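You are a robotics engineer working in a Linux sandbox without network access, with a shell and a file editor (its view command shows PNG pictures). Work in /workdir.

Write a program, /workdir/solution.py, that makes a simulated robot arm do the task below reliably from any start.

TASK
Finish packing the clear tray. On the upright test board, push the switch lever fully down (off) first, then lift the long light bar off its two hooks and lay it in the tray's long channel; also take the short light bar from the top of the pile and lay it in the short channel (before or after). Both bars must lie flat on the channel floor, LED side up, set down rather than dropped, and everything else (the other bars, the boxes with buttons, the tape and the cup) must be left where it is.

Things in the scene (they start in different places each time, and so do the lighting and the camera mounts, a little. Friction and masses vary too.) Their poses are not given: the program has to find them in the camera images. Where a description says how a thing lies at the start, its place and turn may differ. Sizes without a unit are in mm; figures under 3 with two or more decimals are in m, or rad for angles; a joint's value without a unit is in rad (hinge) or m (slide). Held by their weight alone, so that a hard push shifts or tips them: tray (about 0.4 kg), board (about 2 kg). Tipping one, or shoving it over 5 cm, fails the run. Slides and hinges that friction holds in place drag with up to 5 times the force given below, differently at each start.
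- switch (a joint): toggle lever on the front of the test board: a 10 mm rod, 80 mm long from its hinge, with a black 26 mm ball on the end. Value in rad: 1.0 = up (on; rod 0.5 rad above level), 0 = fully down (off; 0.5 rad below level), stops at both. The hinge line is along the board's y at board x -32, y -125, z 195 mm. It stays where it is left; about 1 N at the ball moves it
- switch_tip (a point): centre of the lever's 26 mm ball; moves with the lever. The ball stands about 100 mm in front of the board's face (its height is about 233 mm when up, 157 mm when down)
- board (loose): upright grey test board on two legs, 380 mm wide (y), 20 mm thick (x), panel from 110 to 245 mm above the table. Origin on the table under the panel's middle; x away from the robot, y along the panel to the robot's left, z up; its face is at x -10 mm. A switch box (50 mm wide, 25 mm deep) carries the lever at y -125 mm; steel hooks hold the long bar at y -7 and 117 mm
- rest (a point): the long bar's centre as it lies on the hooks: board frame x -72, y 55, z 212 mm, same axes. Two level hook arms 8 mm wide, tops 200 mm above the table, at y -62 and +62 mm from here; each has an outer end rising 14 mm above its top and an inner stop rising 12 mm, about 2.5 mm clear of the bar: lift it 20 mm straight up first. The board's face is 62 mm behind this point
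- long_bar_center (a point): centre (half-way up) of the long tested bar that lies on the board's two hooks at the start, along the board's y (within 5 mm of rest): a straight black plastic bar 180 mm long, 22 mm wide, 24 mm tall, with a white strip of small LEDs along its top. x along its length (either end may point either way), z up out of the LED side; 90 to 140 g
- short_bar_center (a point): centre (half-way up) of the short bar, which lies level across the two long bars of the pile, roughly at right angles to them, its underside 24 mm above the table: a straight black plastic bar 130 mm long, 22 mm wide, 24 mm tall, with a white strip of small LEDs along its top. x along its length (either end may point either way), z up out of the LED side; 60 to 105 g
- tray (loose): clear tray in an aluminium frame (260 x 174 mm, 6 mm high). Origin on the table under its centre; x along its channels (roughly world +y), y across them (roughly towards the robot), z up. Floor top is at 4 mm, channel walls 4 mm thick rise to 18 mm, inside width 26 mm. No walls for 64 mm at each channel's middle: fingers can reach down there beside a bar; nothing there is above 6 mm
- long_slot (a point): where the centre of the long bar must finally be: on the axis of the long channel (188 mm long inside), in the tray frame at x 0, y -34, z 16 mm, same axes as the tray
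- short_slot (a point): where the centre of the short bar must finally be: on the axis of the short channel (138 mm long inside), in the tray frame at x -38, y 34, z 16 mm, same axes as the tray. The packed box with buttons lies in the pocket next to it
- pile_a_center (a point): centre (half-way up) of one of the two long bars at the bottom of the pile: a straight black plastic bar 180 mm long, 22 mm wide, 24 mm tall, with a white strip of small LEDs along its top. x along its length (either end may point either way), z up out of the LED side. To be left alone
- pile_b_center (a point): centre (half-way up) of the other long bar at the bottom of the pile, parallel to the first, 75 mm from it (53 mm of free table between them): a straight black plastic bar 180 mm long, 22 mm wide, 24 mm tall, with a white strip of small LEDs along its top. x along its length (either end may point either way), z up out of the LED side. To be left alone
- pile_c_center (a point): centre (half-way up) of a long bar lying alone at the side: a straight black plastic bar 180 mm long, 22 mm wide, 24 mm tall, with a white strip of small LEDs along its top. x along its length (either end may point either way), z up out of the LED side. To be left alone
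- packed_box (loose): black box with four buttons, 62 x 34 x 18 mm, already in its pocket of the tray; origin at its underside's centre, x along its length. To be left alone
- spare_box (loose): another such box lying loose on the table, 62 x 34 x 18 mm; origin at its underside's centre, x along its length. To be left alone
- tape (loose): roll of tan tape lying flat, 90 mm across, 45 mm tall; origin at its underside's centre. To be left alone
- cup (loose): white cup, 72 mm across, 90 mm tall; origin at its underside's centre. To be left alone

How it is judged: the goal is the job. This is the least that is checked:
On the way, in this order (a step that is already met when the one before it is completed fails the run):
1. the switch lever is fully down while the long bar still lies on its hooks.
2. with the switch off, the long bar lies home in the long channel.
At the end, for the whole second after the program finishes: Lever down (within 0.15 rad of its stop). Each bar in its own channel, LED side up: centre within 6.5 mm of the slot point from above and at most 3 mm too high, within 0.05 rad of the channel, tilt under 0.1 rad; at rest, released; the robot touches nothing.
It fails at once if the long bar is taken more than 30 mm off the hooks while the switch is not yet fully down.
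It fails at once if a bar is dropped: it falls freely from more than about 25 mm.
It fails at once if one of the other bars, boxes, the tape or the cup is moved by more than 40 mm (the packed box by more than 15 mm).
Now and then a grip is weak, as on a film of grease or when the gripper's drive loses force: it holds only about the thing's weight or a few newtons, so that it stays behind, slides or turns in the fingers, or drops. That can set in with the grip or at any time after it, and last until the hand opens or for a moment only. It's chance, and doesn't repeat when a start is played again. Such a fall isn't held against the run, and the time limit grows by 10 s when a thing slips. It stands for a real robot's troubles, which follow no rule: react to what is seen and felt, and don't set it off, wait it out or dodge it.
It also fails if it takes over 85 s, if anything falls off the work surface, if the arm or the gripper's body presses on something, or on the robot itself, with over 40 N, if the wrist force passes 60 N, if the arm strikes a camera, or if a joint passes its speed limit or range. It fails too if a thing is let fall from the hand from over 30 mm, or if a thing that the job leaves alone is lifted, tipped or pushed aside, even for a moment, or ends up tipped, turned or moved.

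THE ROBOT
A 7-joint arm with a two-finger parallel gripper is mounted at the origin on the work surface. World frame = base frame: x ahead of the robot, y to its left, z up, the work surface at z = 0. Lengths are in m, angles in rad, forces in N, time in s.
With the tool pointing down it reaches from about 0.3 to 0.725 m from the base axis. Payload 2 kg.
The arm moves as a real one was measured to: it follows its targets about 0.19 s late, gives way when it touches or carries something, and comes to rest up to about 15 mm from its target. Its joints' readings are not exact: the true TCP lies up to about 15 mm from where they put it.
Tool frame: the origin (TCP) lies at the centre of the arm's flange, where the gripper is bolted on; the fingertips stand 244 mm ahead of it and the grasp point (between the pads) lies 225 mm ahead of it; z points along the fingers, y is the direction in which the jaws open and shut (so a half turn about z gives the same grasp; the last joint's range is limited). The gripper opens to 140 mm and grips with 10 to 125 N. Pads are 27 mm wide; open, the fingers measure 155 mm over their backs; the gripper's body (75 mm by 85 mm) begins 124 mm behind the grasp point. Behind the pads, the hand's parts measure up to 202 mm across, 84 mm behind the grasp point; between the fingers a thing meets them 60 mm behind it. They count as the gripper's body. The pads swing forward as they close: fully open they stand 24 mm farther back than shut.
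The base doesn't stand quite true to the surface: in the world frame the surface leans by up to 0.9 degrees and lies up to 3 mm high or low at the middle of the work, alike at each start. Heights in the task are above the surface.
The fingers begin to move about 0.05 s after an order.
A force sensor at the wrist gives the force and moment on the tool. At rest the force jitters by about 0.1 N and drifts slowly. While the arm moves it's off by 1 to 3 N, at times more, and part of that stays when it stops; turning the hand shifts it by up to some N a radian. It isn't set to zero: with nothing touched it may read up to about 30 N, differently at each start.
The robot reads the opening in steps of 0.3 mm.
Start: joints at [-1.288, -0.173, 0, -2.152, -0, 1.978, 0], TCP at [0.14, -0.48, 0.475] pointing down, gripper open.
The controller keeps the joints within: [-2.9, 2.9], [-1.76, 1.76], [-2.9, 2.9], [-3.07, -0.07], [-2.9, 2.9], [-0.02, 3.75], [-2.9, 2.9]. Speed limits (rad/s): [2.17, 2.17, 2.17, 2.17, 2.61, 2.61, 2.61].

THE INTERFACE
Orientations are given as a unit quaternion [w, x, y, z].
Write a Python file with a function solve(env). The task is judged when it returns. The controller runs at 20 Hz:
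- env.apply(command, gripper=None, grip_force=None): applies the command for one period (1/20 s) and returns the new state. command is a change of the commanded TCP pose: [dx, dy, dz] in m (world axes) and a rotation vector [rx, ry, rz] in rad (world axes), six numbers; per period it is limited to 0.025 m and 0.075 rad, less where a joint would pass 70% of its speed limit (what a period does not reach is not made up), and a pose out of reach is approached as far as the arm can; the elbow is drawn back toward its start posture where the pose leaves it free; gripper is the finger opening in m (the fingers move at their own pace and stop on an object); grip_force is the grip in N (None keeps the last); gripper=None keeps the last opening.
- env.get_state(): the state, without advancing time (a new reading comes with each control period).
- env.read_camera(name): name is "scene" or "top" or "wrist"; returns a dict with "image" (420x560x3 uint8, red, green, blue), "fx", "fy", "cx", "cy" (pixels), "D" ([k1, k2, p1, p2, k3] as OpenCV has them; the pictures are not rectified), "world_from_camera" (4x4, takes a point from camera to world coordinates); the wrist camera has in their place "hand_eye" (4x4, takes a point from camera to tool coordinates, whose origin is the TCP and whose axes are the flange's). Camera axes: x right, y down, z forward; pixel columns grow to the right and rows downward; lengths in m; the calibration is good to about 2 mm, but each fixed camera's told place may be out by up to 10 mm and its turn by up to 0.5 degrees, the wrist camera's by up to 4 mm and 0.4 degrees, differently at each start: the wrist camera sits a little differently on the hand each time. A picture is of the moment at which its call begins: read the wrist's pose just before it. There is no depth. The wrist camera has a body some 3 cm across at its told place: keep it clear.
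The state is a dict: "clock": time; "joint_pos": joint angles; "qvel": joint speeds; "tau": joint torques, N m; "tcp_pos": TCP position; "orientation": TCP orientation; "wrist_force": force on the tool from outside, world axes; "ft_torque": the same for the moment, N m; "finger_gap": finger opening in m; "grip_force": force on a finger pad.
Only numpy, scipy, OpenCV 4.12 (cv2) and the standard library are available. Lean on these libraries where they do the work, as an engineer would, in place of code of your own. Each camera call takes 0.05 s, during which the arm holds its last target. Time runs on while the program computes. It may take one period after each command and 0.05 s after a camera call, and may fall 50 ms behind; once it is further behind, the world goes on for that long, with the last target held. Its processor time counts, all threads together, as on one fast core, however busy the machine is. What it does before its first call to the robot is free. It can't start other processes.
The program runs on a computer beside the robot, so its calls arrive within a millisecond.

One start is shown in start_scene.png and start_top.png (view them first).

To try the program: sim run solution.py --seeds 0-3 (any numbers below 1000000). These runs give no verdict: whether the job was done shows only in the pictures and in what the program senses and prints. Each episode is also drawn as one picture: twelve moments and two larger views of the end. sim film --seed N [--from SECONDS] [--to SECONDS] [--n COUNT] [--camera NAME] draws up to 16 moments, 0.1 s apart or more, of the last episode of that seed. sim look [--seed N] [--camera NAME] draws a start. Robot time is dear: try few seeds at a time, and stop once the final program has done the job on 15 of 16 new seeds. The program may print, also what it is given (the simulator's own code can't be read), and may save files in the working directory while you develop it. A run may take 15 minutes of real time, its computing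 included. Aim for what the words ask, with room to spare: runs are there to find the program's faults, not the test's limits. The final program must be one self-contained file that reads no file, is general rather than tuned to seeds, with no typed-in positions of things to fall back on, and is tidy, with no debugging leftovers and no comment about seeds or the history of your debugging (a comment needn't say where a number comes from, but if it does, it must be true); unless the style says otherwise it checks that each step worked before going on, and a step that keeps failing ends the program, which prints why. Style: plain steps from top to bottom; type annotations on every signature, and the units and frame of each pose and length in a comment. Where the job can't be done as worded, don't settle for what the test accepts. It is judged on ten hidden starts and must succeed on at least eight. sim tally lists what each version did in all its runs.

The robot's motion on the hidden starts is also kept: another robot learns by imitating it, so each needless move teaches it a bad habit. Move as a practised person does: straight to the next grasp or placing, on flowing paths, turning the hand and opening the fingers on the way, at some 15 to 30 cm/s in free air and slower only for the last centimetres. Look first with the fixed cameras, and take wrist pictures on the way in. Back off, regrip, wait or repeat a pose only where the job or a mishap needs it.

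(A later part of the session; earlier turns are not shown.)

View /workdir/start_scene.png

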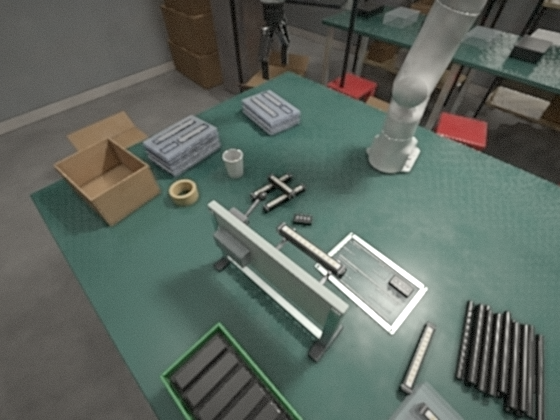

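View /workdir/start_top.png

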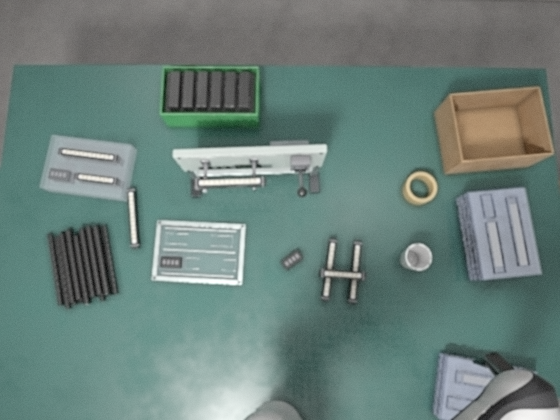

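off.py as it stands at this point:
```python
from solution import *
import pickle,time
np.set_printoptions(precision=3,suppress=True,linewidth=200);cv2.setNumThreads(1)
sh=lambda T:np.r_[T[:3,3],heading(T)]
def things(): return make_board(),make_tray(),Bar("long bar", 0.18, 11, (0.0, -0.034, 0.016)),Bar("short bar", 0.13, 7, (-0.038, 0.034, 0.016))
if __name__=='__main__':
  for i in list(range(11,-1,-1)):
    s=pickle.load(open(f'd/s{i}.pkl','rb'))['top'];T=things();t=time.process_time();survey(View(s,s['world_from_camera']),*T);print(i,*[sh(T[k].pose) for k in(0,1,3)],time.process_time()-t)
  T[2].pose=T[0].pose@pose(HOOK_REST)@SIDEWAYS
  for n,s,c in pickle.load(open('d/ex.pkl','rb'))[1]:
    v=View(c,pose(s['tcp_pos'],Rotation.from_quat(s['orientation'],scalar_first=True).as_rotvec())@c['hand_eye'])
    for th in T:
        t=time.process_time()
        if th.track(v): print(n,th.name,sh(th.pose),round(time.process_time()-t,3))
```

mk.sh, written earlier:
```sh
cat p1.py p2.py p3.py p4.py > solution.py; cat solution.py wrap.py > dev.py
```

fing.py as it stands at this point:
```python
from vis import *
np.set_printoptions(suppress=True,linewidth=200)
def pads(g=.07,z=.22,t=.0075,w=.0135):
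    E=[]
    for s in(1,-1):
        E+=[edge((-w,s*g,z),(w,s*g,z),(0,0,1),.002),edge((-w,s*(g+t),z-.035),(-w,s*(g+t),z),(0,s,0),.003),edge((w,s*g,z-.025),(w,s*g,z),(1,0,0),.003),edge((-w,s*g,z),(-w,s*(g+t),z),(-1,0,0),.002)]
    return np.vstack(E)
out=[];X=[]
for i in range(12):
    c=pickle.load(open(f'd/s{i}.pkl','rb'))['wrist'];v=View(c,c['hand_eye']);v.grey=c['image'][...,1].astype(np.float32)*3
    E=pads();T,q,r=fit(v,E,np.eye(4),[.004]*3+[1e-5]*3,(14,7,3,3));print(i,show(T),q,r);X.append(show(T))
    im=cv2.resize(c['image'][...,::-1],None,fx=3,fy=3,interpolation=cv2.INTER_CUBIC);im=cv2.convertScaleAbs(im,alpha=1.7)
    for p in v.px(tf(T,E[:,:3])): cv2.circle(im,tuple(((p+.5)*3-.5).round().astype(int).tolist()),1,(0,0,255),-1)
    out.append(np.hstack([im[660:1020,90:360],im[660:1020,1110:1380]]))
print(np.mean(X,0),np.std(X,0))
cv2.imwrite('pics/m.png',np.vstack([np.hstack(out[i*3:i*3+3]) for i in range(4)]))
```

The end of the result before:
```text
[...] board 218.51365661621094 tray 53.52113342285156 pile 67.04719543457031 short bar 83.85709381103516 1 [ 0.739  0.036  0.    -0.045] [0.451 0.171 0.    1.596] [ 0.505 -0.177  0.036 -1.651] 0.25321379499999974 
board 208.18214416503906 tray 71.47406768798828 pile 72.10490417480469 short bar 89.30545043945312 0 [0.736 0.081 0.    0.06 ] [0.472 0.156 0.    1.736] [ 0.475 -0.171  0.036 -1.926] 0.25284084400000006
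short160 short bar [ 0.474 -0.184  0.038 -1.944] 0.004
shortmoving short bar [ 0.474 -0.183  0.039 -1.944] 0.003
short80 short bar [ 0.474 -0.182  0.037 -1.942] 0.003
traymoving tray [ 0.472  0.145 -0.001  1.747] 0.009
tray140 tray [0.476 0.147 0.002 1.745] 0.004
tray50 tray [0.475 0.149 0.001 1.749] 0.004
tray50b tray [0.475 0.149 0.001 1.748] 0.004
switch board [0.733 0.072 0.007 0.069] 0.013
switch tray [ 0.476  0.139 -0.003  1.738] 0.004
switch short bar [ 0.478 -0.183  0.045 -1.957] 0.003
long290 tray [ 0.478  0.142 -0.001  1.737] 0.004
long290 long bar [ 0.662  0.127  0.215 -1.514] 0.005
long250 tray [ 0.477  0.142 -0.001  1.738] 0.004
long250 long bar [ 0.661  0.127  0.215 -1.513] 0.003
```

```bash
cd /workdir; sed -i '/print(name, contrast)/d' p2.py; sh mk.sh; sim run dev.py --seeds 0-1
```

```text
seed 0: ran (21.77 s, 0.33 s of it while the program computed)
  peaks (forces smoothed over 0.04 s; joint_speed as a share of its limit): {'wrist_N': 12.7, 'joint_speed': 0.52}
  printed:
    switch True -0.003121249291078959 5.8
    grasp [ 1.2 -2.5  1.3 -6.3  0.2 -2.5] 8.45
    gap 0.019275999999999998
    hover [0.5 0.8 3.  5.5 2.5 4.2] 0.09999999999999964
    down True [-0.5 -0.1 -0.1  1.3  1.7 -0.3] 11.8
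    placed [ 0.7  0.1 -0.7  0.   9.7 -1.7]
    grasp [-1.4 -0.7 -0.9  1.1  4.6  0.2] 15.1
    gap 0.019592
    hover [-0.6  0.1 -0.6  0.4  0.5 -2.4] 1.0500000000000007
    down True [ 1.5  0.8  9.7  2.  -3.4 -0. ] 19.4
    placed None
    log a00f04 t 20.4
seed 1: ran (21.88 s, 0.33 s of it while the program computed)
  peaks (forces smoothed over 0.04 s; joint_speed as a share of its limit): {'wrist_N': 9.17, 'joint_speed': 0.51}
  printed:
    switch True -8.557209424411849e-05 5.3583
    grasp [ 0.9 -1.4 -0.4 -6.7  2.4 -0.2] 7.9083
    gap 0.019275999999999998
    hover [-0.1 -0.8  5.7  6.3  5.5 -2.4] 0.0
    down True [-0.6 -1.1 -0.9  0.2  1.9 -1.7] 11.3083
    placed [ 1.9  1.1 -1.4  0.   3.5 -0.5]
    grasp [ 1.2  0.1 -0.6  5.3 -5.3 -1.7] 15.2583
    gap 0.019908
    hover [ 0.4  0.6 -1.1 -0.9 -0.1 -7.1] 0.6999999999999993
    down False [-1.1  0.7 -2.4  4.3  4.8 -3.1] 19.5083
    placed [  1.2   0.5  -4.3  -0.  -19.6  15. ]
    log 5b344a t 20.5083
seed 0 drawn, picture: /workdir/pics/film_15_0.png
seed 1 drawn, picture: /workdir/pics/film_15_1.png
2 run
```

View /workdir/pics/film_15_0.png

```bash
cd /workdir; cat > an.py <<'E'
import sys
from off import *
np.set_printoptions(precision=1,suppress=True,linewidth=200)
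L=pickle.load(open(f'd/run_{sys.argv[1]}.pkl','rb'));t0,t1=map(float,sys.argv[2:4]);every=int(sys.argv[4]) if len(sys.argv)>4 else 1
H=lambda s:pose(s['tcp_pos'],Rotation.from_quat(s['orientation'],scalar_first=True).as_rotvec())@HAND_IN_TCP
six=lambda T:np.r_[T[:3,3],Rotation.from_matrix(T[:3,:3]).as_euler('xyz')]*1e3
if every:
  for c,k,s in L['st'][::every]:
    if t0<=s['clock']<=t1: print(round(s['clock'],2),six(H(s)),s['wrist_force'],round(s['finger_gap']*1e3,1),round(s['grip_force']))
ims=[]
for i,(n,s,c) in enumerate(L['pics']):
    if t0<=s['clock']<=t1:
        im=np.ascontiguousarray(c['image'][...,::-1]);cv2.putText(im,f"{s['clock']:.2f}",(5,20),0,.7,(0,255,255),2)
        for j,cam,o,g,T,q,r in L['fits']:
            if j==i and r[-1]==2:
                print(round(s['clock'],2),len(o),round(q,2),six(T),'in hand',six(np.linalg.inv(H(s))@T))
                for p in View(c,cam).pixels(place(T,o[:,:3])):
                    if abs(p).max()<1e4: cv2.circle(im,tuple(p.round().astype(int).tolist()),0,(0,0,255),-1)
        ims.append(im)
if len(ims)>9: ims=[ims[int(k)] for k in np.linspace(0,len(ims)-1,9)]
ims+=[ims[0]*0]*(-len(ims)%3)
cv2.imwrite('pics/m.png',np.vstack([np.hstack(ims[i:i+3]) for i in range(0,len(ims),3)]))
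E
python3 an.py 5b344a 14.5 20 2; python3 an.py a00f04 17.4 20
```

View /workdir/pics/m.png

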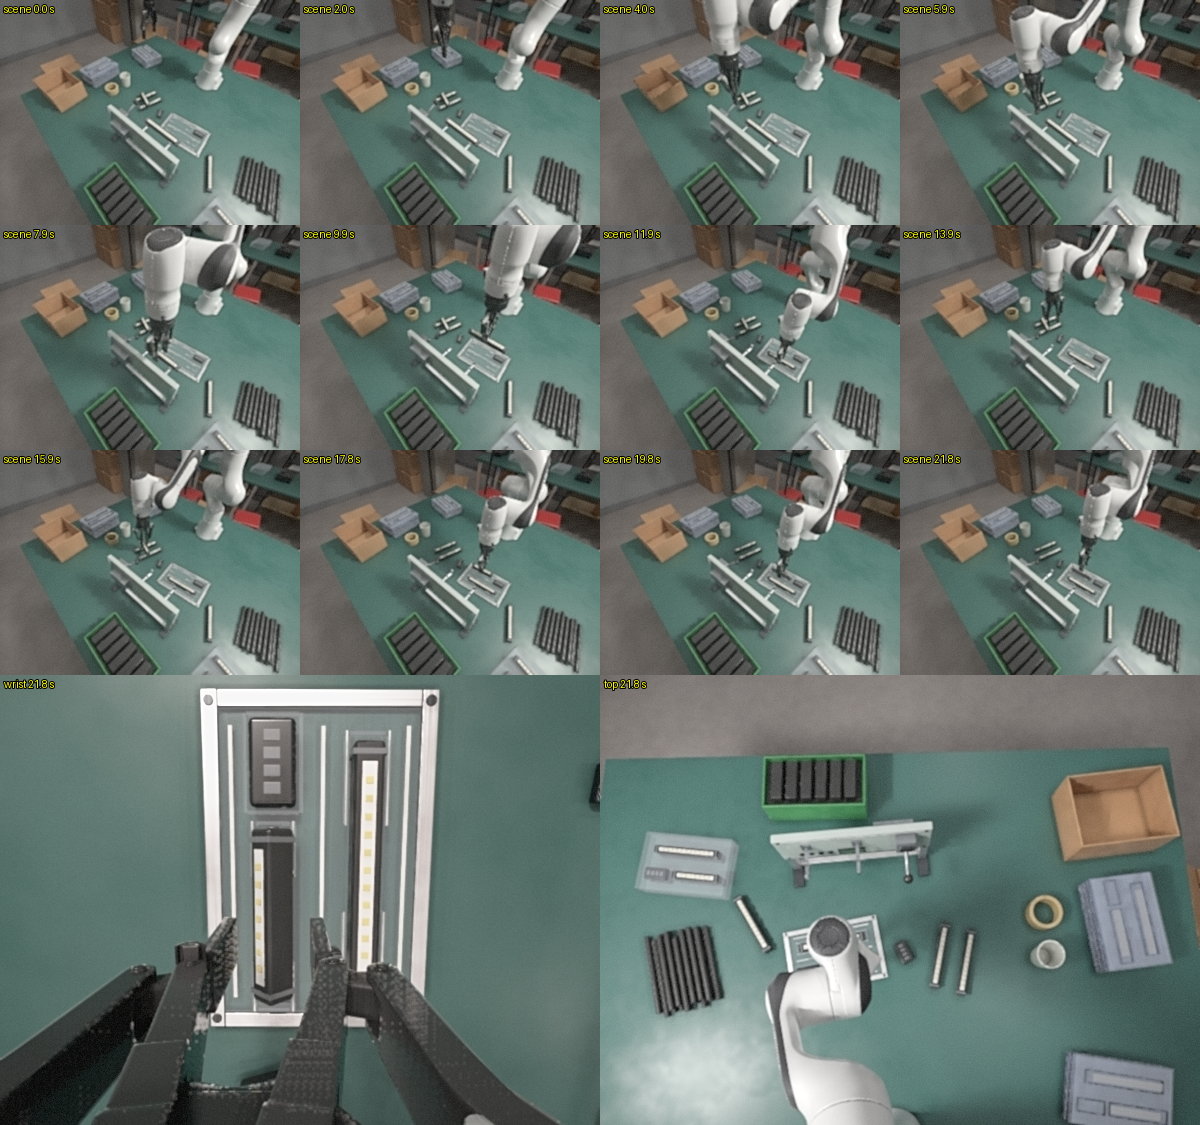

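```text
14.51 [  512.9  -202.1    22.1    -2.1    85.5 -1672.8] [  1.4 -13.6  -7.5] 52.1 0
14.61 [  516.   -203.9    21.2     3.8    94.8 -1672.7] [  1.9 -13.9  -6.4] 52.1 0
14.71 [  518.2  -202.2    21.4     7.6   101.  -1671.3] [  1.5 -13.5  -6.2] 52.1 0
14.81 [  519.9  -199.9    21.8     9.6   104.1 -1668.7] [  1.7 -13.7  -6.7] 52.1 0
14.91 [  520.6  -198.2    22.      9.8   106.4 -1666.5] [  1.5 -13.3  -6. ] 52.1 0
15.01 [  520.1  -197.6    22.      7.7   109.2 -1666.9] [  1.5 -14.   -6.1] 52.1 0
15.11 [  519.2  -198.     22.1     5.7   111.8 -1669.2] [  1.3 -14.3  -6.3] 52.1 0
15.21 [  518.7  -198.7    22.3     4.8   113.7 -1671.6] [  1.1 -14.3  -6.6] 52.1 0
15.31 [  518.7  -198.9    22.5     4.8   115.3 -1672.6] [  1.3 -13.8  -6.8] 52.1 0
15.41 [  519.   -198.2    22.5     5.3   116.6 -1672. ] [  1.8 -13.9  -6.3] 29.7 0
15.51 [  520.3  -197.8    23.7     6.8   117.9 -1670.9] [  2.2 -13.8  -6.9] 19.9 50
15.66 [  520.2  -196.8    23.5     6.    120.5 -1670.4] [  1.3 -13.6  -7.7] 19.9 50
15.76 [  519.5  -196.7    23.9     3.1   121.1 -1668.9] [  1.1 -13.   -9.1] 21.2 24
15.91 [  518.8  -197.9    34.2    -4.8   120.1 -1663. ] [  1.5 -13.6  -8.5] 21.2 22
16.01 [  520.3  -198.7    46.6    -2.1   118.6 -1663.4] [  2.1 -15.5  -7.4] 21.2 22
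16.16 [  521.5  -193.3    66.1     3.3   116.8 -1668.2] [  1.2 -12.9  -6.2] 21.2 22
16.26 [  520.8  -183.     74.4     6.1   116.2 -1669.7] [  2.8 -15.5  -6. ] 21.2 22
16.41 [  508.4  -145.8    76.8   -13.3   114.6 -1663.2] [  2.2 -13.5  -8.3] 21.2 22
16.51 [  498.4  -116.1    76.7   -27.8   108.9 -1651.6] [ -0.1 -15.8  -8.9] 21.2 22
16.66 [  486.7   -70.1    77.9   -26.2    80.1 -1627.3] [  0.9 -13.4  -7.2] 21.2 22
16.76 [  478.1   -42.9    79.9   -22.3    61.9 -1610.2] [  1.5 -13.3  -6.4] 21.2 22
16.91 [  463.3    -4.3    82.2   -20.1    31.6 -1585.9] [  2.6 -12.7  -7.2] 21.2 22
17.01 [  454.8    19.1    82.7   -17.5    18.4 -1571.9] [  2.2 -14.2  -5.9] 21.2 22
17.16 [  443.9    56.2    79.4   -12.9     8.3 -1552.1] [  2.4 -10.6  -7. ] 21.2 22
17.26 [  437.6    76.9    76.3   -11.9     3.9 -1543.6] [  0.8 -14.3  -8.1] 21.2 22
17.41 [  431.4   100.7    72.5    -7.1     1.  -1536.1] [  1.  -12.7  -7.7] 21.2 22
17.51 [  429.6   108.3    71.     -3.3     1.  -1535.4] [  1.8 -12.7  -7.7] 21.2 22
17.66 [  430.5   111.2    66.7     7.8     3.9 -1540.4] [  1.2 -13.1  -6.9] 21.2 22
17.76 [  430.6   111.3    60.2     9.7     6.7 -1542.8] [  1.5 -13.   -6.1] 21.2 22
17.91 [  430.6   112.1    45.8     4.7    13.7 -1546.3] [  2.3 -13.   -7.6] 21.2 22
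18.01 [  430.2   112.9    36.8    -1.     17.7 -1548. ] [  1.5 -13.3  -7.8] 21.2 22
18.16 [  430.1   114.1    28.1    -5.     22.2 -1549.9] [  2.1 -13.7  -7.5] 21.2 22
18.26 [  430.    114.8    26.6    -5.6    23.9 -1550.9] [  2.3 -13.8  -7.3] 21.2 22
18.41 [  431.5   116.7    27.7    -3.1    27.2 -1552.3] [  2.2 -14.   -7. ] 21.2 22
18.51 [  432.7   117.8    28.6    -1.     28.9 -1552.4] [  1.3 -13.4  -6.9] 21.2 22
18.66 [  433.5   118.1    29.1     0.1    30.9 -1549.5] [  1.8 -13.6  -7. ] 21.2 22
18.76 [  433.6   117.8    29.1     0.1    31.3 -1547.8] [  1.9 -13.8  -7. ] 21.2 22
18.86 [  433.6   117.5    29.1     0.1    31.5 -1546.7] [  1.8 -13.8  -7. ] 21.2 22
18.96 [  434.1   117.7    28.7     1.3    32.  -1545.5] [  2.  -13.9  -6.9] 21.2 22
19.06 [  434.9   118.4    26.2     3.6    33.2 -1544.5] [  1.6 -13.9  -7. ] 21.2 22
19.16 [  434.6   118.9    20.9     4.     34.6 -1544. ] [  0.9 -14.4  -7.2] 21.2 22
19.26 [  433.1   118.9    14.6     0.5    35.4 -1544.1] [  2.4 -14.3  -7.6] 21.2 22
19.36 [  431.9   118.7     9.4    -3.7    35.8 -1544.7] [  2.1 -13.5  -7.9] 21.2 22
19.46 [  431.8   118.4     6.6    -4.9    36.2 -1545.4] [  2.2 -14.   -7.2] 21.2 21
19.56 [  432.7   118.4     6.     -2.6    36.6 -1545.7] [  2.4 -13.8  -6.5] 21.2 21
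19.66 [  433.1   118.5     6.     -1.5    36.6 -1545.5] [  1.5 -13.8  -5.9] 41.1 0
19.76 [  433.1   118.6     6.     -1.3    36.5 -1545.2] [  1.8 -13.6  -6.2] 42.0 0
19.91 [  433.1   118.6     6.     -1.2    36.3 -1544.9] [  1.7 -13.9  -6.4] 42.0 0
15.56 132 0.75 [  519.3  -197.9    31.4     5.6   101.9 -1684. ] in hand [ -0.4  -1.1   7.7   0.2 -16.8 -13.2]
15.81 132 0.79 [  517.7  -197.3    33.2    -1.7   102.1 -1678. ] in hand [ -0.4  -1.1   7.5  -0.  -18.9 -11.8]
16.06 132 0.77 [  519.8  -198.6    61.2    -1.2   100.7 -1677. ] in hand [ -0.4  -1.1   7.9   0.  -17.1 -12. ]
16.31 132 0.76 [  516.9  -173.8    84.1     1.4   104.5 -1682.1] in hand [ -0.5  -1.    7.9   0.  -11.5 -12.7]
16.56 132 0.77 [  493.4  -101.8    83.8   -30.6    73.9 -1654.8] in hand [ -0.2  -1.1   7.   -0.  -26.7 -11. ]
16.81 132 0.76 [  472.2   -30.4    87.9   -22.     24.7 -1612.5] in hand [ -0.2  -1.1   7.    0.  -26.8 -11.1]
16.81 356 0.37 [ 464.4  151.3   -3.7  -13.7    8.5 1586. ] in hand [ -176.5   -12.5   -94.1   -32.8    61.1 -3096.4]
17.06 132 0.74 [  450.     31.4    88.9   -15.9   -16.5 -1574.9] in hand [ -0.1  -1.1   6.8  -0.  -31.  -10.6]
17.06 356 0.47 [ 465.4  152.7   -2.3  -16.3    9.4 1586.8] in hand [ -119.9    16.4   -85.9   -31.9    24.2 -3131.9]
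17.31 132 0.75 [  434.     86.2    81.5   -10.9   -31.  -1550.3] in hand [ -0.1  -1.2   6.7  -0.  -33.3 -10.2]
17.31 356 0.46 [ 466.   153.8   -0.9  -13.9   11.8 1586.6] in hand [ -66.5   33.8  -75.5  -24.9   14.  3126.9]
17.56 132 0.75 [  428.4   109.9    77.1    -0.1   -32.4 -1547.2] in hand [ -0.   -1.2   6.8   0.  -34.1 -10.4]
17.56 356 0.49 [ 466.1  154.9   -0.7  -15.7    7.2 1587.7] in hand [ -43.5   38.1  -71.   -15.8    8.8 3124.6]
17.81 132 0.73 [  429.5   111.4    62.9     9.2   -30.2 -1553.5] in hand [  0.   -1.1   7.1  -0.  -39.2  -9.2]
17.81 356 0.51 [ 465.9  155.3   -0.8  -16.7    7.2 1589.3] in hand [ -42.3   35.9  -57.3   -7.4   16.2 3133.4]
18.06 132 0.76 [  429.1   113.1    39.8    -2.8   -19.9 -1558.4] in hand [  0.   -1.2   6.7   0.  -39.3  -9.9]
18.06 356 0.51 [ 465.4  155.7   -0.9  -20.     6.9 1588.7] in hand [ -41.    36.3  -34.6  -22.7   26.3 3137.2]
18.31 132 0.75 [  429.1   115.     33.3    -5.2   -16.1 -1560.6] in hand [  0.1  -1.2   6.5  -0.  -40.9  -9.5]
18.31 356 0.49 [ 465.4  155.9   -0.8  -18.3    7.9 1588.5] in hand [ -39.2   36.   -28.5  -23.4   32.8 3139.7]
18.56 132 0.75 [  431.9   117.8    35.3    -0.7    -9.1 -1561.4] in hand [  0.1  -1.2   6.4   0.  -38.8  -9.8]
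18.56 356 0.49 [ 465.3  155.8   -0.9  -20.5    6.7 1588.7] in hand [ -36.2   33.   -30.9  -20.9   36.4 3140.3]
19.76 356 0.51 [ 464.8  156.1   -0.8  -20.1    9.2 1588.5] in hand [ -36.5   32.7   -8.2  -21.7   45.8 3133.6]
19.76 132 0.89 [  431.8   116.5    10.5    19.8   -29.1 -1538.5] in hand [  1.9  -1.4   4.6  20.9 -65.6   6.7]
17.4 [  439.    106.2    78.8    -5.9    15.6 -1375.1] [  6.5  14.7 -23.8] 19.6 51
17.5 [  440.7   106.3    72.6    -2.6    20.  -1381.5] [  7.5  14.4 -24.3] 19.6 51
17.55 [  441.3   105.7    68.2    -2.8    21.6 -1384.6] [  7.4  14.9 -25.5] 19.6 51
17.6 [  442.    105.2    63.2    -2.5    22.9 -1387.2] [  7.4  14.6 -25.7] 19.6 51
17.65 [  442.5   104.8    57.8    -2.6    24.2 -1389.4] [  7.7  14.7 -25.3] 19.6 51
17.75 [  442.7   104.6    47.2    -5.     26.8 -1392.2] [  7.1  14.  -25.2] 19.6 51
17.8 [  442.6   104.7    42.9    -7.3    27.9 -1392.9] [  7.9  13.9 -24.2] 19.6 51
17.85 [  442.6   105.1    39.4    -8.5    29.2 -1393.7] [  7.9  14.7 -25.5] 19.6 51
17.9 [  442.8   105.7    36.7    -8.9    30.6 -1394.6] [  7.8  14.7 -25.5] 19.6 51
18.0 [  443.2   107.     34.     -8.3    32.8 -1395.6] [  7.4  14.4 -24.8] 19.6 51
18.05 [  443.4   107.5    33.8    -7.5    33.5 -1395.7] [  7.7  14.  -24.4] 19.6 51
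18.1 [  443.7   108.     33.9    -6.4    34.4 -1396.3] [  7.5  13.9 -24.4] 19.6 51
18.15 [  444.    108.5    34.     -5.3    35.4 -1397.3] [  7.6  14.1 -24.5] 19.6 51
18.25 [  444.6   108.9    34.1    -3.6    36.9 -1399.6] [  7.1  13.7 -24.5] 19.6 51
18.3 [  444.8   108.8    34.2    -3.2    37.3 -1400.4] [  8.   13.8 -24.4] 19.6 51
18.35 [  444.9   108.7    34.2    -3.1    37.4 -1401. ] [  7.7  13.7 -24.5] 19.6 51
18.4 [  444.9   108.5    34.2    -3.1    37.5 -1401.2] [  7.7  13.8 -24.5] 19.6 51
18.5 [  445.    108.4    34.2    -2.8    37.8 -1400.1] [  7.5  13.5 -24.3] 19.6 51
18.55 [  445.1   108.3    34.2    -2.6    37.9 -1399.4] [  7.6  13.8 -24.2] 19.6 51
18.6 [  445.2   108.4    34.3    -2.4    38.1 -1398.7] [  7.2  13.9 -24.2] 19.6 51
18.65 [  445.3   108.5    34.3    -2.1    38.3 -1397.8] [  7.4  14.  -24.8] 19.6 51
18.75 [  445.7   108.7    34.6    -1.3    38.7 -1396.3] [  7.4  13.7 -24.3] 19.6 51
18.8 [  446.    108.8    34.8    -0.8    38.7 -1395.7] [  7.4  14.3 -24.6] 19.6 51
18.85 [  446.2   108.9    35.     -0.4    38.8 -1395.4] [  7.4  14.  -24.5] 19.6 51
18.9 [  446.4   109.     35.1    -0.1    38.8 -1395.2] [  7.7  13.8 -24.6] 19.6 51
18.95 [  446.5   109.1    35.2     0.1    38.8 -1394.9] [  7.8  13.9 -24.6] 19.6 51
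19.0 [  446.6   109.1    35.2     0.4    38.8 -1394.7] [  7.4  13.3 -24.6] 19.6 51
19.05 [  446.8   109.1    35.2     1.1    38.8 -1394.4] [  7.8  13.5 -24.4] 19.6 51
19.1 [  447.3   109.2    35.2     2.3    38.9 -1394. ] [  7.7  13.7 -24.1] 19.6 51
19.15 [  447.8   109.3    34.7     3.6    38.9 -1393.8] [  7.6  13.5 -24. ] 19.6 51
19.2 [  448.3   109.4    33.6     4.7    39.  -1393.5] [  7.1  13.9 -23.5] 19.6 51
19.25 [  448.8   109.6    31.9     5.6    39.2 -1393.3] [  6.7  14.2 -23.7] 19.6 51
19.3 [  448.9   109.7    29.4     5.8    39.3 -1393.1] [  6.7  14.1 -24. ] 19.6 51
19.35 [  448.7   109.7    26.4     5.     39.5 -1393. ] [  7.4  13.4 -25.5] 19.6 51
19.4 [  448.3   109.7    23.3     3.7    39.7 -1392.9] [  4.2  15.5 -14. ] 19.6 53
19.45 [  449.2   110.1    23.1     5.9    39.8 -1392.6] [  5.2  14.9 -13.5] 19.6 52
19.5 [  449.9   110.3    22.9     7.8    39.8 -1392.5] [  7.8  14.3 -22.6] 29.4 0
19.55 [  449.1   110.1    21.5     5.5    39.9 -1392.7] [  7.6  14.  -23.6] 40.8 0
19.6 [  448.3   109.9    19.7     3.1    39.9 -1393. ] [  8.1  14.6 -23.9] 42.0 0
19.65 [  447.7   109.7    18.      1.1    40.  -1393.1] [  7.6  14.7 -23.3] 42.0 0
19.75 [  447.    109.3    15.4    -1.7    40.1 -1393.4] [  7.1  13.9 -23.5] 42.0 0
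19.8 [  446.8   109.2    14.7    -2.5    40.1 -1393.5] [  7.3  14.4 -23.8] 42.0 0
19.85 [  446.8   109.2    14.6    -2.7    40.1 -1393.6] [  7.1  13.7 -23.6] 42.0 0
19.9 [  447.    109.2    14.8    -2.2    40.  -1393.6] [  6.8  13.9 -23.9] 42.0 0
19.95 [  447.6   109.3    15.6    -0.3    39.9 -1393.5] [  7.   13.3 -24. ] 42.0 0
20.0 [  449.1   109.5    17.7     4.3    39.8 -1393.3] [  7.6  14.2 -25. ] 42.0 0
17.4 132 0.92 [  438.8   105.     80.9    -5.8   -25.7 -1372.6] in hand [  1.1  -0.4   2.1   0.  -41.4   2.3]
17.4 356 0.64 [ 473.9  149.7   -0.7   -9.8   12.5 1748.4] in hand [ -34.6   43.2  -79.8  -16.    28.  3123.3]
17.65 132 0.86 [  442.2   103.3    59.2    -2.5   -23.4 -1386.5] in hand [  1.3  -0.5   1.4  -0.  -47.7   2.7]
17.65 356 0.61 [ 473.7  150.1   -0.8   -9.5   11.8 1749.7] in hand [ -37.6   39.   -59.4  -12.2   36.  3138.9]
17.9 132 0.89 [  442.6   104.2    38.     -8.8   -18.  -1391.7] in hand [  1.4  -0.5   1.3   0.  -48.6   2.5]
17.9 356 0.57 [ 473.5  150.7   -1.    -9.3    8.9 1751. ] in hand [  -37.8    38.4   -38.6   -18.1    39.5 -3138. ]
18.15 132 0.88 [  443.8   107.     35.2    -5.2   -14.  -1394.4] in hand [  1.4  -0.5   1.3  -0.  -49.4   2.6]
18.15 356 0.58 [ 473.4  150.7   -1.    -9.6   10.8 1750.2] in hand [  -35.2    36.4   -36.1   -14.6    46.2 -3135.9]
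18.4 132 0.89 [  444.6   107.     35.4    -3.    -12.3 -1398.4] in hand [  1.4  -0.5   1.3  -0.  -49.8   2.7]
18.4 356 0.56 [ 473.4  150.7   -1.1   -9.6   10.3 1750.7] in hand [  -35.4    35.3   -36.5   -12.3    47.8 -3131.5]
18.65 132 0.89 [  445.    106.9    35.8    -2.    -10.5 -1395.4] in hand [  1.4  -0.5   1.5   0.  -48.9   2.4]
18.65 356 0.55 [ 473.4  150.7   -1.1   -9.6   10.6 1750.5] in hand [  -35.4    35.1   -36.7   -11.5    48.9 -3135. ]
19.65 356 0.57 [ 473.2  151.    -1.    -7.7   12.6 1750.3] in hand [  -35.4    32.3   -20.4    -6.5    52.6 -3139.7]
19.65 132 0.14 [  440.6   111.4    -0.4     8.6   -12.6 -1492.9] in hand [ -2.3  -6.7 -18.5  11.5 -52.5 -99.8]
```

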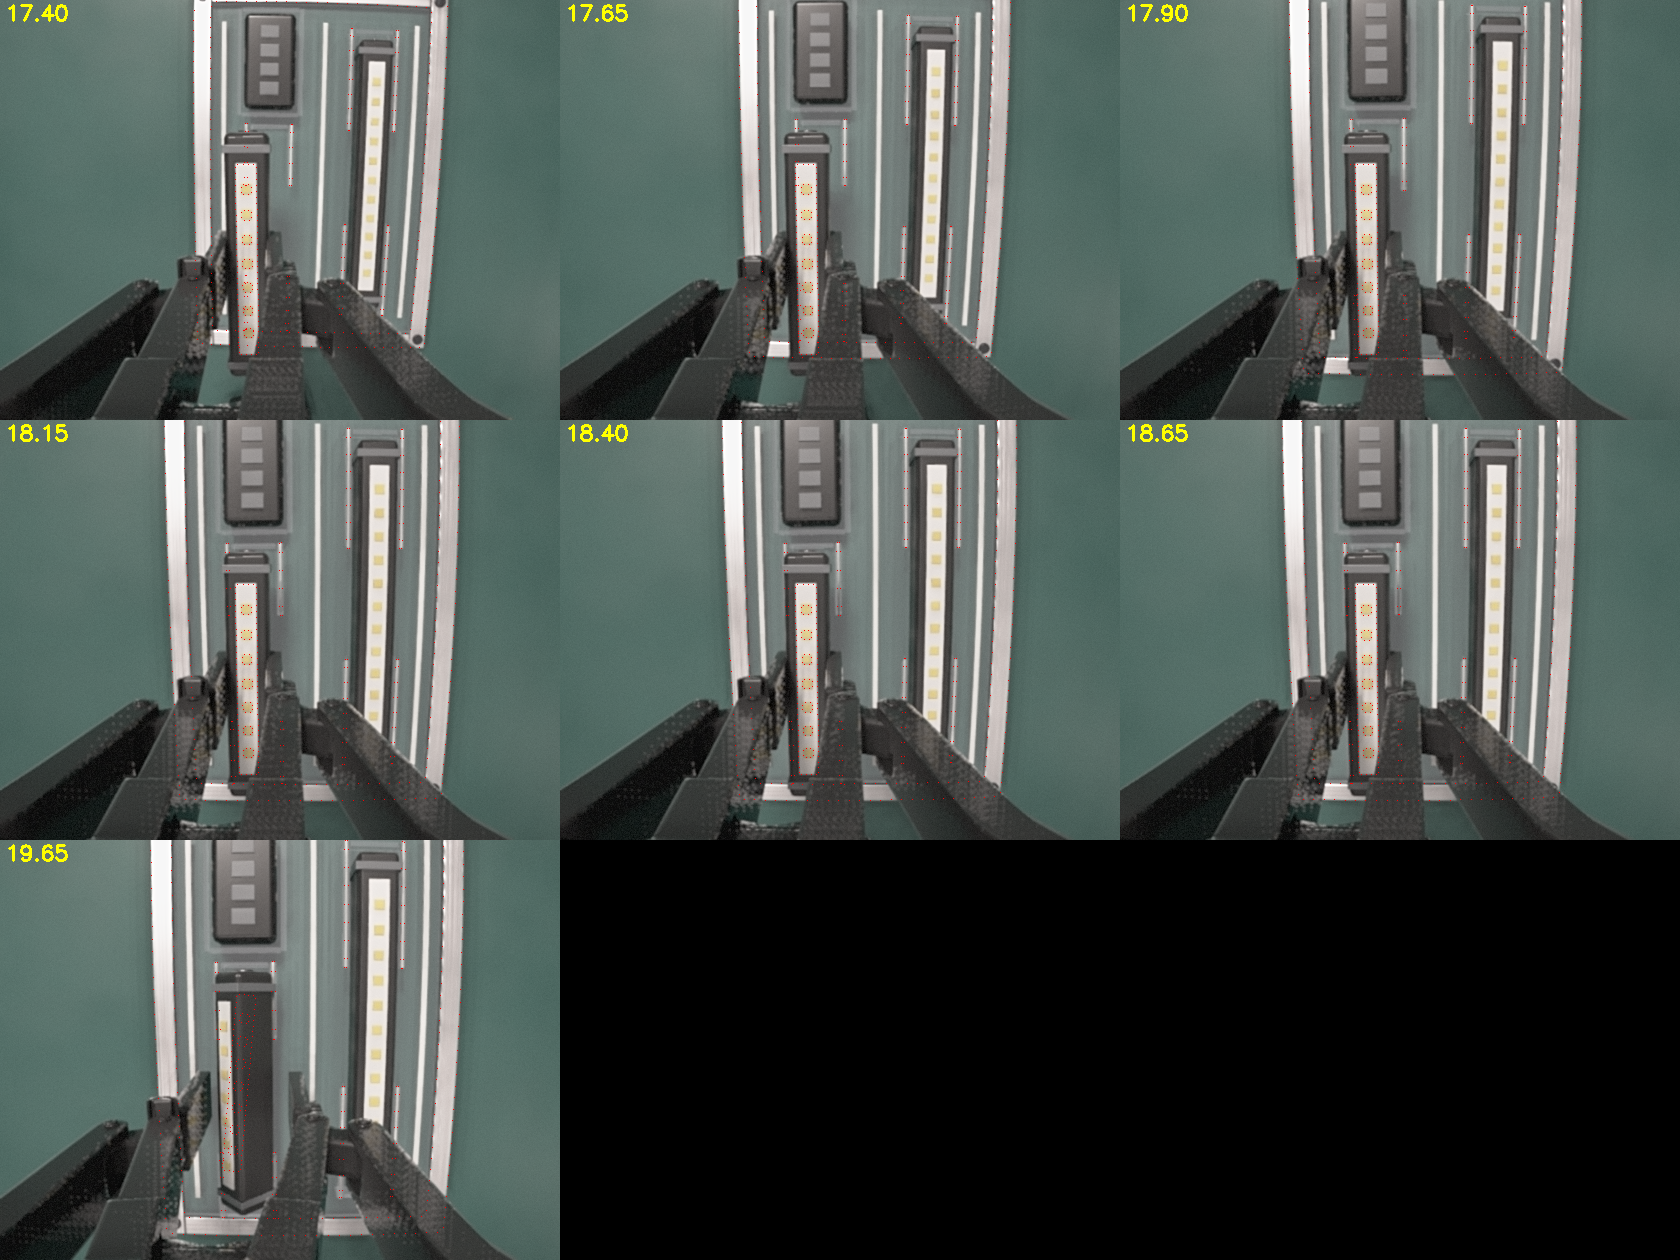

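```bash
cd /workdir; python3 an.py a00f04 3 12.4 2 | cut -c1-170; cat > cal.py <<'E'
from off import *
from scipy.signal import find_peaks
np.set_printoptions(precision=2,suppress=True,linewidth=220)
B,Tr,Lb,Sb=things()
for h in('a00f04','5b344a'):
  L=pickle.load(open(f'd/run_{h}.pkl','rb'))
  for j,cam,o,g,T,q,r in L['fits']:
    if r[-1]==2 and q>.6 and len(o) in(len(Lb.details),len(Sb.details)):
        b=Lb if len(o)==len(Lb.details) else Sb;v=View(L['pics'][j][2],cam);t=L['pics'][j][1]['clock']
        if not(6<t<9.2 or 13<t<16): continue
        T2,q2=fit(v,b.outline,pose(T[:3,3],heading(T)*UP),(.01,.01,.01,1e-4,1e-4,.05),(4,2,2))
        u=np.arange(-.09,.09,.0001);P=np.stack([u,0*u,0*u+.012],1)[None]+np.linspace(-1,1,7)[:,None,None]*[0,.0015,0]
        gr=gaussian_filter1d(v.sample(v.pixels(place(T2,P)),BLUE).mean(0),5,order=1)
        s=b.length/2-.014;n=11 if b is Lb else 7;out=[]
        for c in np.linspace(-s,s,n+2)[1:-1]:
            m=abs(u-c)<.005;out.append(((u[m][gr[m].argmax()]+u[m][gr[m].argmin()])/2-c)*1e3)
        print(round(t,2),round(q,2),'pitch',round(-T[2,0],3),T2[:3,3]*1e3,'cam',place(np.linalg.inv(T2),cam[:3,3])*1e3,np.array(out))
E
python3 cal.py
```

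```text
3.05 [  622.    -62.2   320.3    -0.3     8.5 -1507. ] [  8.4  14.  -22.2] 0.0 0
3.2 [  639.3   -54.4   316.6    -4.     14.2 -1504.9] [  8.3  14.1 -23.4] 0.0 0
3.3 [  644.4   -56.1   312.6    -6.3    17.3 -1507.4] [  9.3  13.8 -23.1] 0.0 0
3.4 [  642.8   -60.3   306.4   -16.7    15.9 -1513.9] [  7.2  13.2 -22.6] 0.0 0
3.5 [  643.    -63.2   297.2   -19.6    12.1 -1517.7] [  8.3  14.  -23.6] 0.0 0
3.6 [  645.3   -63.3   284.5   -16.1     7.4 -1516.3] [  7.4  13.6 -24.9] 0.0 0
3.7 [  645.6   -61.7   271.4   -15.1     1.6 -1511.3] [  8.   13.4 -23.4] 0.0 0
3.8 [  644.2   -60.5   259.8   -15.1    -4.7 -1506.3] [  8.5  13.6 -23.4] 0.0 0
3.9 [  641.7   -59.9   250.5   -14.5    -7.1 -1503.2] [  8.2  13.7 -24.9] 0.0 0
4.0 [  638.7   -60.5   243.2   -11.9    -6.1 -1501.7] [  6.9  14.8 -23.7] 0.0 0
4.1 [  635.2   -61.1   236.4    -8.9    -2.2 -1501.4] [  7.6  14.  -22.6] -0.0 0
4.2 [  631.9   -61.5   228.6    -5.8    -0.6 -1501.3] [  7.7  13.8 -21.5] -0.0 0
4.3 [  629.    -61.8   218.7    -4.3    -1.8 -1500.8] [  7.2  13.9 -22.1] -0.0 0
4.4 [  627.    -61.9   207.3    -4.1    -3.9 -1500.2] [  6.3  14.6 -23.1] -0.0 0
4.5 [  626.4   -61.9   197.2    -2.     -5.9 -1499.9] [  7.9  14.1 -23.9] 0.0 0
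4.6 [  626.8   -61.7   190.5     0.5    -7.  -1499.9] [  7.9  14.4 -23.4] -0.0 0
4.7 [  627.5   -61.6   186.2    -0.1    -6.6 -1499.9] [  7.1  13.5 -22.8] -0.0 0
4.8 [  628.2   -61.6   182.7    -1.5    -5.  -1499.9] [  6.9  13.6 -23.6] -0.0 0
4.9 [  629.1   -61.5   179.     -2.5    -3.2 -1499.6] [  7.4  13.4 -23.1] -0.0 0
5.0 [  630.1   -61.3   175.6    -2.8    -1.7 -1499.4] [  7.3  13.3 -23.4] -0.0 0
5.1 [  631.1   -61.2   173.     -2.4    -0.8 -1499.2] [  6.6  13.6 -23.8] -0.0 0
5.2 [  631.8   -61.    171.5    -2.1    -0.7 -1499. ] [  6.4  12.9 -22.3] -0.0 1
5.3 [  631.8   -61.    171.2    -2.5    -0.8 -1498.9] [  6.   13.4 -19.7] -0.0 2
5.4 [  631.8   -61.1   171.     -2.6    -0.7 -1498.8] [  5.3  13.6 -18.2] -0.0 3
5.5 [  631.8   -61.1   171.     -2.6    -0.7 -1498.8] [  5.1  13.3 -17.9] -0.0 3
5.6 [  631.8   -61.1   170.9    -2.6    -0.6 -1498.8] [  4.9  13.1 -17.2] -0.0 3
5.7 [  631.9   -61.1   170.9    -2.6    -0.7 -1498.8] [  4.7  13.5 -16.6] -0.0 4
5.8 [  631.9   -61.1   170.8    -2.6    -0.7 -1498.7] [  4.6  13.4 -16.1] -0.0 4
5.9 [  631.9   -61.1   170.8    -2.6    -0.7 -1498.7] [  4.5  13.4 -15.5] -0.0 4
6.0 [  631.9   -61.1   171.     -2.3    -0.9 -1498.9] [  5.   13.5 -17.7] -0.0 3
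6.1 [  632.1   -61.    171.8    -1.2    -1.2 -1499.1] [  5.5  13.9 -22.9] -0.0 1
6.2 [  635.7   -60.3   176.3     7.7    -0.6 -1499.5] [  7.6  13.6 -24.9] -0.0 0
6.3 [  639.9   -59.7   191.2    14.8    -0.9 -1499.8] [  6.7  12.5 -25.3] -0.0 0
6.4 [  640.1   -59.6   216.3    13.     -1.4 -1500.4] [  7.6  13.7 -25.1] 9.8 0
6.5 [  639.    -57.9   243.6    14.     -1.9 -1500.2] [  5.7  12.5 -23.3] 34.8 0
6.6 [  638.3   -51.6   265.2    17.5    -1.2 -1492.8] [  6.8  11.8 -22.3] 51.8 0
6.7 [  638.7   -38.4   277.6    18.5     0.5 -1483.6] [ 10.   12.1 -21.3] 52.1 0
6.8 [  639.4   -17.    282.6    16.4     2.  -1483.1] [  6.9  11.8 -23.4] 52.1 0
6.95 [  641.6    26.4   282.9    11.7     8.1 -1484.5] [  7.1  14.1 -22.5] 52.1 0
7.05 [  643.7    55.9   282.2     7.7    13.7 -1487.4] [  7.6  12.4 -22.5] 52.1 0
7.2 [  648.     98.2   282.      3.5    19.2 -1489.9] [  6.9  15.3 -22.9] 52.1 0
7.3 [  652.4   116.4   279.7     3.9    14.4 -1495.3] [  7.5  14.6 -23.4] 52.1 0
7.45 [  657.8   131.3   270.2    -1.1     7.3 -1502.4] [  7.9  16.2 -23.1] 52.1 0
7.55 [  657.5   132.2   260.6   -14.4     6.4 -1507.3] [  8.2  15.1 -23.6] 52.1 0
7.7 [  661.7   127.5   243.7   -20.      4.9 -1516.1] [  7.7  14.1 -24.5] 52.1 0
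7.8 [  665.3   126.1   232.3   -14.2     5.  -1518.9] [  8.7  14.3 -23.4] 52.1 0
7.9 [  665.8   127.1   221.1   -11.3     4.5 -1517.3] [  8.   14.7 -23.2] 52.1 0
8.0 [  664.6   129.5   211.8   -12.1     3.1 -1513.1] [  7.   13.6 -24.1] 52.1 0
8.1 [  663.5   131.7   205.9   -12.2     1.3 -1510.3] [  8.1  14.6 -23.9] 52.1 0
8.2 [  663.    131.9   204.    -10.5    -1.2 -1510. ] [  7.6  14.4 -24.1] 52.1 0
8.3 [  662.7   130.1   205.5    -6.7    -4.  -1511.8] [  8.2  13.8 -23.6] 52.1 0
8.4 [  662.5   127.5   208.     -2.2    -6.6 -1514.8] [  7.6  13.5 -22.9] 52.1 0
8.5 [  661.9   125.6   209.8     0.7    -8.8 -1516.9] [  8.   13.8 -23.4] 52.1 0
8.6 [  661.1   125.    210.3     1.8   -10.5 -1517.1] [  7.9  13.6 -23.7] 29.7 0
8.7 [  661.    125.1   211.5     4.2   -11.9 -1516.6] [  7.7  13.6 -23.9] 19.3 52
8.85 [  660.1   125.    210.7     3.    -14.4 -1516. ] [  7.8  13.9 -23.5] 19.3 52
8.95 [  660.3   125.1   211.2     3.9   -14.7 -1516.1] [  6.9  13.6 -25.6] 19.3 52
9.1 [  663.5   126.2   219.9    14.2   -11.  -1518.5] [  7.2  13.6 -25.3] 19.3 52
9.2 [  662.9   126.8   229.9    14.8    -9.  -1520. ] [  8.7  12.6 -25.5] 19.3 52
9.35 [  655.2   130.4   247.2    11.9    -4.3 -1518.1] [  8.7  13.6 -24.8] 19.3 52
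9.45 [  647.3   135.1   256.4    13.6    -1.3 -1512.1] [ 10.1  13.7 -22.4] 19.3 52
9.6 [  614.8   143.7   259.6    -7.4    -1.4 -1494.8] [ 10.2  12.7 -22.3] 19.3 52
9.7 [  588.8   148.8   259.1   -20.4    -4.4 -1483.6] [  8.4  14.4 -24.3] 19.3 52
9.85 [  555.4   156.7   249.8   -11.9    -3.5 -1467. ] [  6.7  14.6 -23.4] 19.3 52
9.95 [  536.6   158.8   237.1    -6.6    -4.3 -1458. ] [  6.3  15.  -23.4] 19.3 52
10.1 [  517.3   159.1   200.5     2.     -4.9 -1448.6] [  8.2  14.2 -24.9] 19.3 52
10.2 [  508.8   157.6   172.8    -1.1    -5.1 -1442.2] [  6.1  15.5 -25.5] 19.3 52
10.35 [  505.1   154.8   130.7     1.4    -0.7 -1426.5] [  7.5  12.2 -26.9] 19.3 52
10.45 [  504.4   152.4   106.2    -2.4    -0.8 -1421.4] [  6.8  15.  -25.9] 19.3 52
10.6 [  507.4   148.5    75.5    -3.4    -9.9 -1410.9] [  8.5  13.1 -25.6] 19.3 52
10.7 [  508.6   147.5    61.2    -6.    -13.  -1405.4] [  9.1  13.  -24. ] 19.3 52
10.85 [  509.4   149.4    47.5    -5.    -16.1 -1393.6] [  7.1  13.3 -25.9] 19.3 52
10.95 [  509.1   151.4    42.9    -4.3   -17.3 -1388.7] [  8.2  13.8 -25.3] 19.3 52
11.1 [  508.7   152.5    38.5    -1.5   -19.6 -1389.9] [  7.3  13.4 -25.4] 19.3 52
11.2 [  508.1   152.1    36.9    -1.4   -21.2 -1391.3] [  6.8  14.3 -25.2] 19.3 52
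11.3 [  508.4   151.5    35.2     0.3   -22.2 -1392.7] [  6.8  13.5 -24.2] 19.3 52
11.4 [  508.6   150.9    31.6     2.    -22.7 -1393.8] [  7.4  13.6 -24.8] 19.3 52
11.5 [  508.3   150.7    26.7     1.6   -23.4 -1394.3] [  7.4  13.7 -26.2] 19.3 52
11.6 [  507.9   151.     21.2     0.2   -23.8 -1394.4] [  7.   14.  -24.7] 19.3 52
11.7 [  507.6   151.5    16.3    -1.4   -23.9 -1394.3] [  7.3  13.5 -24.8] 19.3 52
11.8 [  507.7   151.6    13.5    -1.4   -24.  -1394.4] [  6.1  13.9 -19.1] 19.3 53
11.9 [  508.2   151.9    13.6     0.1   -24.1 -1394.1] [  8.1  13.8 -23.8] 29.1 0
12.0 [  508.5   151.9    13.2     1.    -24.5 -1394.1] [  7.9  13.8 -24. ] 42.0 0
12.15 [  508.6   151.6    12.8     1.1   -25.2 -1394.2] [  8.   13.9 -23.9] 42.0 0
12.25 [  508.7   151.5    12.7     1.1   -25.6 -1394.2] [  7.9  14.2 -23.8] 42.0 0
12.35 [  509.1   151.5    13.2     2.1   -25.7 -1394.4] [  7.7  14.3 -24.7] 42.0 0
3.1 67 0.63 [733.   72.5   4.   -0.   -0.   66.2] in hand [-120.   113.  -316.4  -10.4   -2.  1571.9]
3.1 67 0.63 [733.   72.5   4.   -0.   -0.   66.2] in hand [-119.9  113.  -316.4  -10.4   -2.  1571.9]
6.8 198 0.34 [  660.8   119.9   214.9     0.     -3.5 -1510.5] in hand [-134.4   32.2  -68.5  -16.4   -6.   -27.4]
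7.05 198 1.0 [  661.1   128.1   210.5     0.1    -8.8 -1511.6] in hand [-69.5  22.8 -72.9  -7.4 -22.7 -24.1]
7.3 198 1.0 [  661.2   128.3   212.6     0.      4.3 -1513.2] in hand [-10.2   9.4 -67.3  -3.6 -10.2 -17.9]
7.55 198 0.99 [  661.    128.9   212.8    -0.     -1.5 -1513.6] in hand [  3.9   4.  -47.7  14.4  -7.7  -6.4]
8.75 198 0.88 [  660.    129.9   213.4     3.6    -9.8 -1513.6] in hand [-4.9 -0.3  2.2 -0.   3.1  2.7]
9.0 198 0.87 [  660.5   130.2   214.9     6.5    -8.  -1514.1] in hand [-4.9 -0.3  2.2 -0.   6.   2.4]
9.25 198 0.89 [  660.8   132.4   237.9    13.6     1.8 -1517.9] in hand [-5.  -0.2  2.3  0.   9.5  2.3]
9.5 198 0.9 [  639.    142.9   260.9    10.3    13.5 -1505.3] in hand [-5.1 -0.2  2.3 -0.  13.9  2. ]
9.75 198 0.9 [  576.6   156.7   259.9   -19.5     6.1 -1475.9] in hand [-5.  -0.2  2.4  0.  10.2  2.4]
10.0 198 0.89 [  528.3   164.2   229.7    -2.6     5.7 -1452.1] in hand [-5.  -0.2  2.6 -0.  10.   2.3]
10.0 356 0.62 [ 476.6  146.    -1.   -17.6   13.9 1742.6] in hand [    6.1   -53.1  -228.2   -20.4     9.7 -3086.3]
10.25 198 0.88 [  505.9   161.6   161.3     0.1     3.6 -1433.7] in hand [-5.  -0.2  2.5  0.   7.6  2.6]
10.25 356 0.64 [ 475.7  147.9   -0.8  -14.8   16.  1745.4] in hand [    3.9   -32.1  -159.7   -14.9    12.1 -3101.5]
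10.5 198 0.89 [  504.3   155.7    97.3    -2.5     5.6 -1416.1] in hand [-4.9 -0.3  2.2 -0.   9.3  2.3]
10.5 356 0.65 [ 474.8  149.4   -0.6  -16.6   16.8 1748. ] in hand [   -3.5   -30.2   -95.8   -19.2    13.  -3117. ]
10.75 198 0.91 [  508.    152.7    58.     -5.8    -5.7 -1399.5] in hand [-4.9 -0.3  2.3  0.   8.3  2.5]
10.75 356 0.65 [ 474.1  150.2   -1.   -19.1   14.3 1749.2] in hand [   -9.1   -33.8   -56.8   -25.      0.4 -3132.1]
11.0 198 0.9 [  507.9   157.     43.4    -3.2    -4.7 -1386.4] in hand [-5.  -0.3  2.3 -0.  13.2  2.1]
11.0 356 0.73 [ 473.9  150.5   -1.   -20.7   12.3 1749.9] in hand [  -5.6  -34.8  -42.3  -23.8   -5.6 3138.3]
12.05 356 0.58 [ 473.4  151.3   -0.7  -23.6    9.  1749.1] in hand [   -6.    -34.7   -13.5   -22.6   -15.7 -3140. ]
12.05 198 0.99 [  506.7   156.7    15.4    23.7     0.7 -1393.9] in hand [-5.1 -0.9  2.6 22.6 25.5  0.1]
7.05 1.0 pitch -0.009 [660.91 129.01 214.2 ] cam [  6.85  -9.52 290.28] [2.08 1.72 1.6  1.23 0.97 0.8  0.73 0.57 0.45 0.08 0.12]
7.3 1.0 pitch 0.004 [661.18 128.44 212.79] cam [-53.45   3.8  289.16] [ 0.43  0.32  0.25  0.13  0.07  0.05 -0.07 -0.13 -0.15 -0.12 -0.23]
7.55 0.99 pitch -0.001 [660.96 128.99 213.25] cam [-69.99  14.72 268.76] [ 0.43  0.37  0.05  0.03 -0.03  0.05 -0.27 -0.23 -0.15 -0.27 -0.08]
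8.75 0.88 pitch -0.01 [659.88 130.29 212.68] cam [-65.39  14.98 219.02] [0.38 0.32 0.4  0.33 0.42 0.4  0.33 0.67 0.6  0.68 1.07]
9.0 0.87 pitch -0.008 [660.33 130.55 214.18] cam [-65.64  14.37 218.9 ] [0.38 0.27 0.3  0.23 0.42 0.35 0.33 0.67 0.55 0.63 1.02]
14.15 0.98 pitch 0.008 [ 474.2  -180.46   34.13] cam [-86.61  -1.79 290.32] [ 0.5   0.3   0.2   0.1   0.05  0.1  -0.15]
14.4 0.98 pitch 0.019 [ 473.78 -180.28   33.8 ] cam [-72.01   6.37 278.14] [ 0.45  0.4   0.3   0.25  0.25  0.05 -0.15]
15.4 0.92 pitch -0.001 [ 474.78 -179.19   34.24] cam [-63.13  15.43 218.47] [ 0.3   0.2   0.3   0.4  -0.05  0.15  0.25]
15.65 0.9 pitch -0.004 [ 475.22 -180.12   35.76] cam [-62.71  14.79 218.79] [0.3  0.3  0.35 0.45 0.   0.25 0.25]
15.9 0.92 pitch 0.004 [ 477.99 -176.87   59.32] cam [-60.78  13.46 220.  ] [0.35 0.35 0.4  0.5  0.1  0.25 0.25]
6.61 1.0 pitch -0.013 [684.64  71.22 210.53] cam [ -0.39  -1.65 291.49] [ 0.18  0.02 -0.05 -0.02 -0.33 -0.3  -0.17 -0.28 -0.25 -0.12 -0.33]
6.86 0.99 pitch -0.005 [684.62  71.54 212.79] cam [-58.6   12.18 285.7 ] [ 0.33  0.22 -0.05 -0.02 -0.03 -0.15 -0.12 -0.43 -0.4  -0.27 -0.33]
7.11 1.0 pitch -0.007 [684.42  72.03 212.93] cam [-71.38  20.16 267.73] [ 0.23  0.17  0.2  -0.02 -0.08 -0.25 -0.17 -0.33 -0.4  -0.02 -0.08]
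8.21 0.75 pitch -0.016 [682.74  72.86 210.68] cam [-66.19  18.74 220.2 ] [ 0.18  0.27  0.3   0.33  0.47  0.75  0.88  0.97  1.4   1.63 -2.38]
8.46 0.77 pitch -0.004 [683.4   73.85 213.79] cam [-66.29  17.98 218.73] [ 0.13  0.07  0.   -0.02 -0.03  0.25  0.33  0.22  0.55  0.88 -3.38]
8.71 0.77 pitch 0.009 [683.98  76.82 234.32] cam [-64.72  16.77 220.51] [ 0.28  0.32  0.35  0.38  0.47  0.75  0.78  0.82  1.1   1.43 -2.78]
8.96 0.77 pitch 0.016 [664.85  92.8  255.97] cam [-63.05  17.74 221.1 ] [ 0.33  0.42  0.45  0.43  0.57  0.8   0.88  0.82  1.05  1.43 -2.93]
13.81 0.7 pitch 0.039 [ 517.57 -201.69   26.64] cam [-88.82  -2.42 285.  ] [0.75 1.2  1.5  1.7  2.05 2.05 2.35]
14.06 0.7 pitch 0.108 [ 517.11 -201.56   25.12] cam [-92.22   4.78 258.27] [0.95 1.4  2.   2.1  2.3  2.5  2.85]
15.56 0.75 pitch 0.102 [ 518.7  -198.64   26.61] cam [-42.43  18.5  225.15] [ 0.75  1.2   1.75  1.75  2.4   2.55 -2.  ]
15.81 0.79 pitch 0.102 [ 517.2  -198.14   28.49] cam [-41.95  20.1  225.21] [ 0.75  1.2   1.65  1.9   2.35  2.6  -1.65]
```

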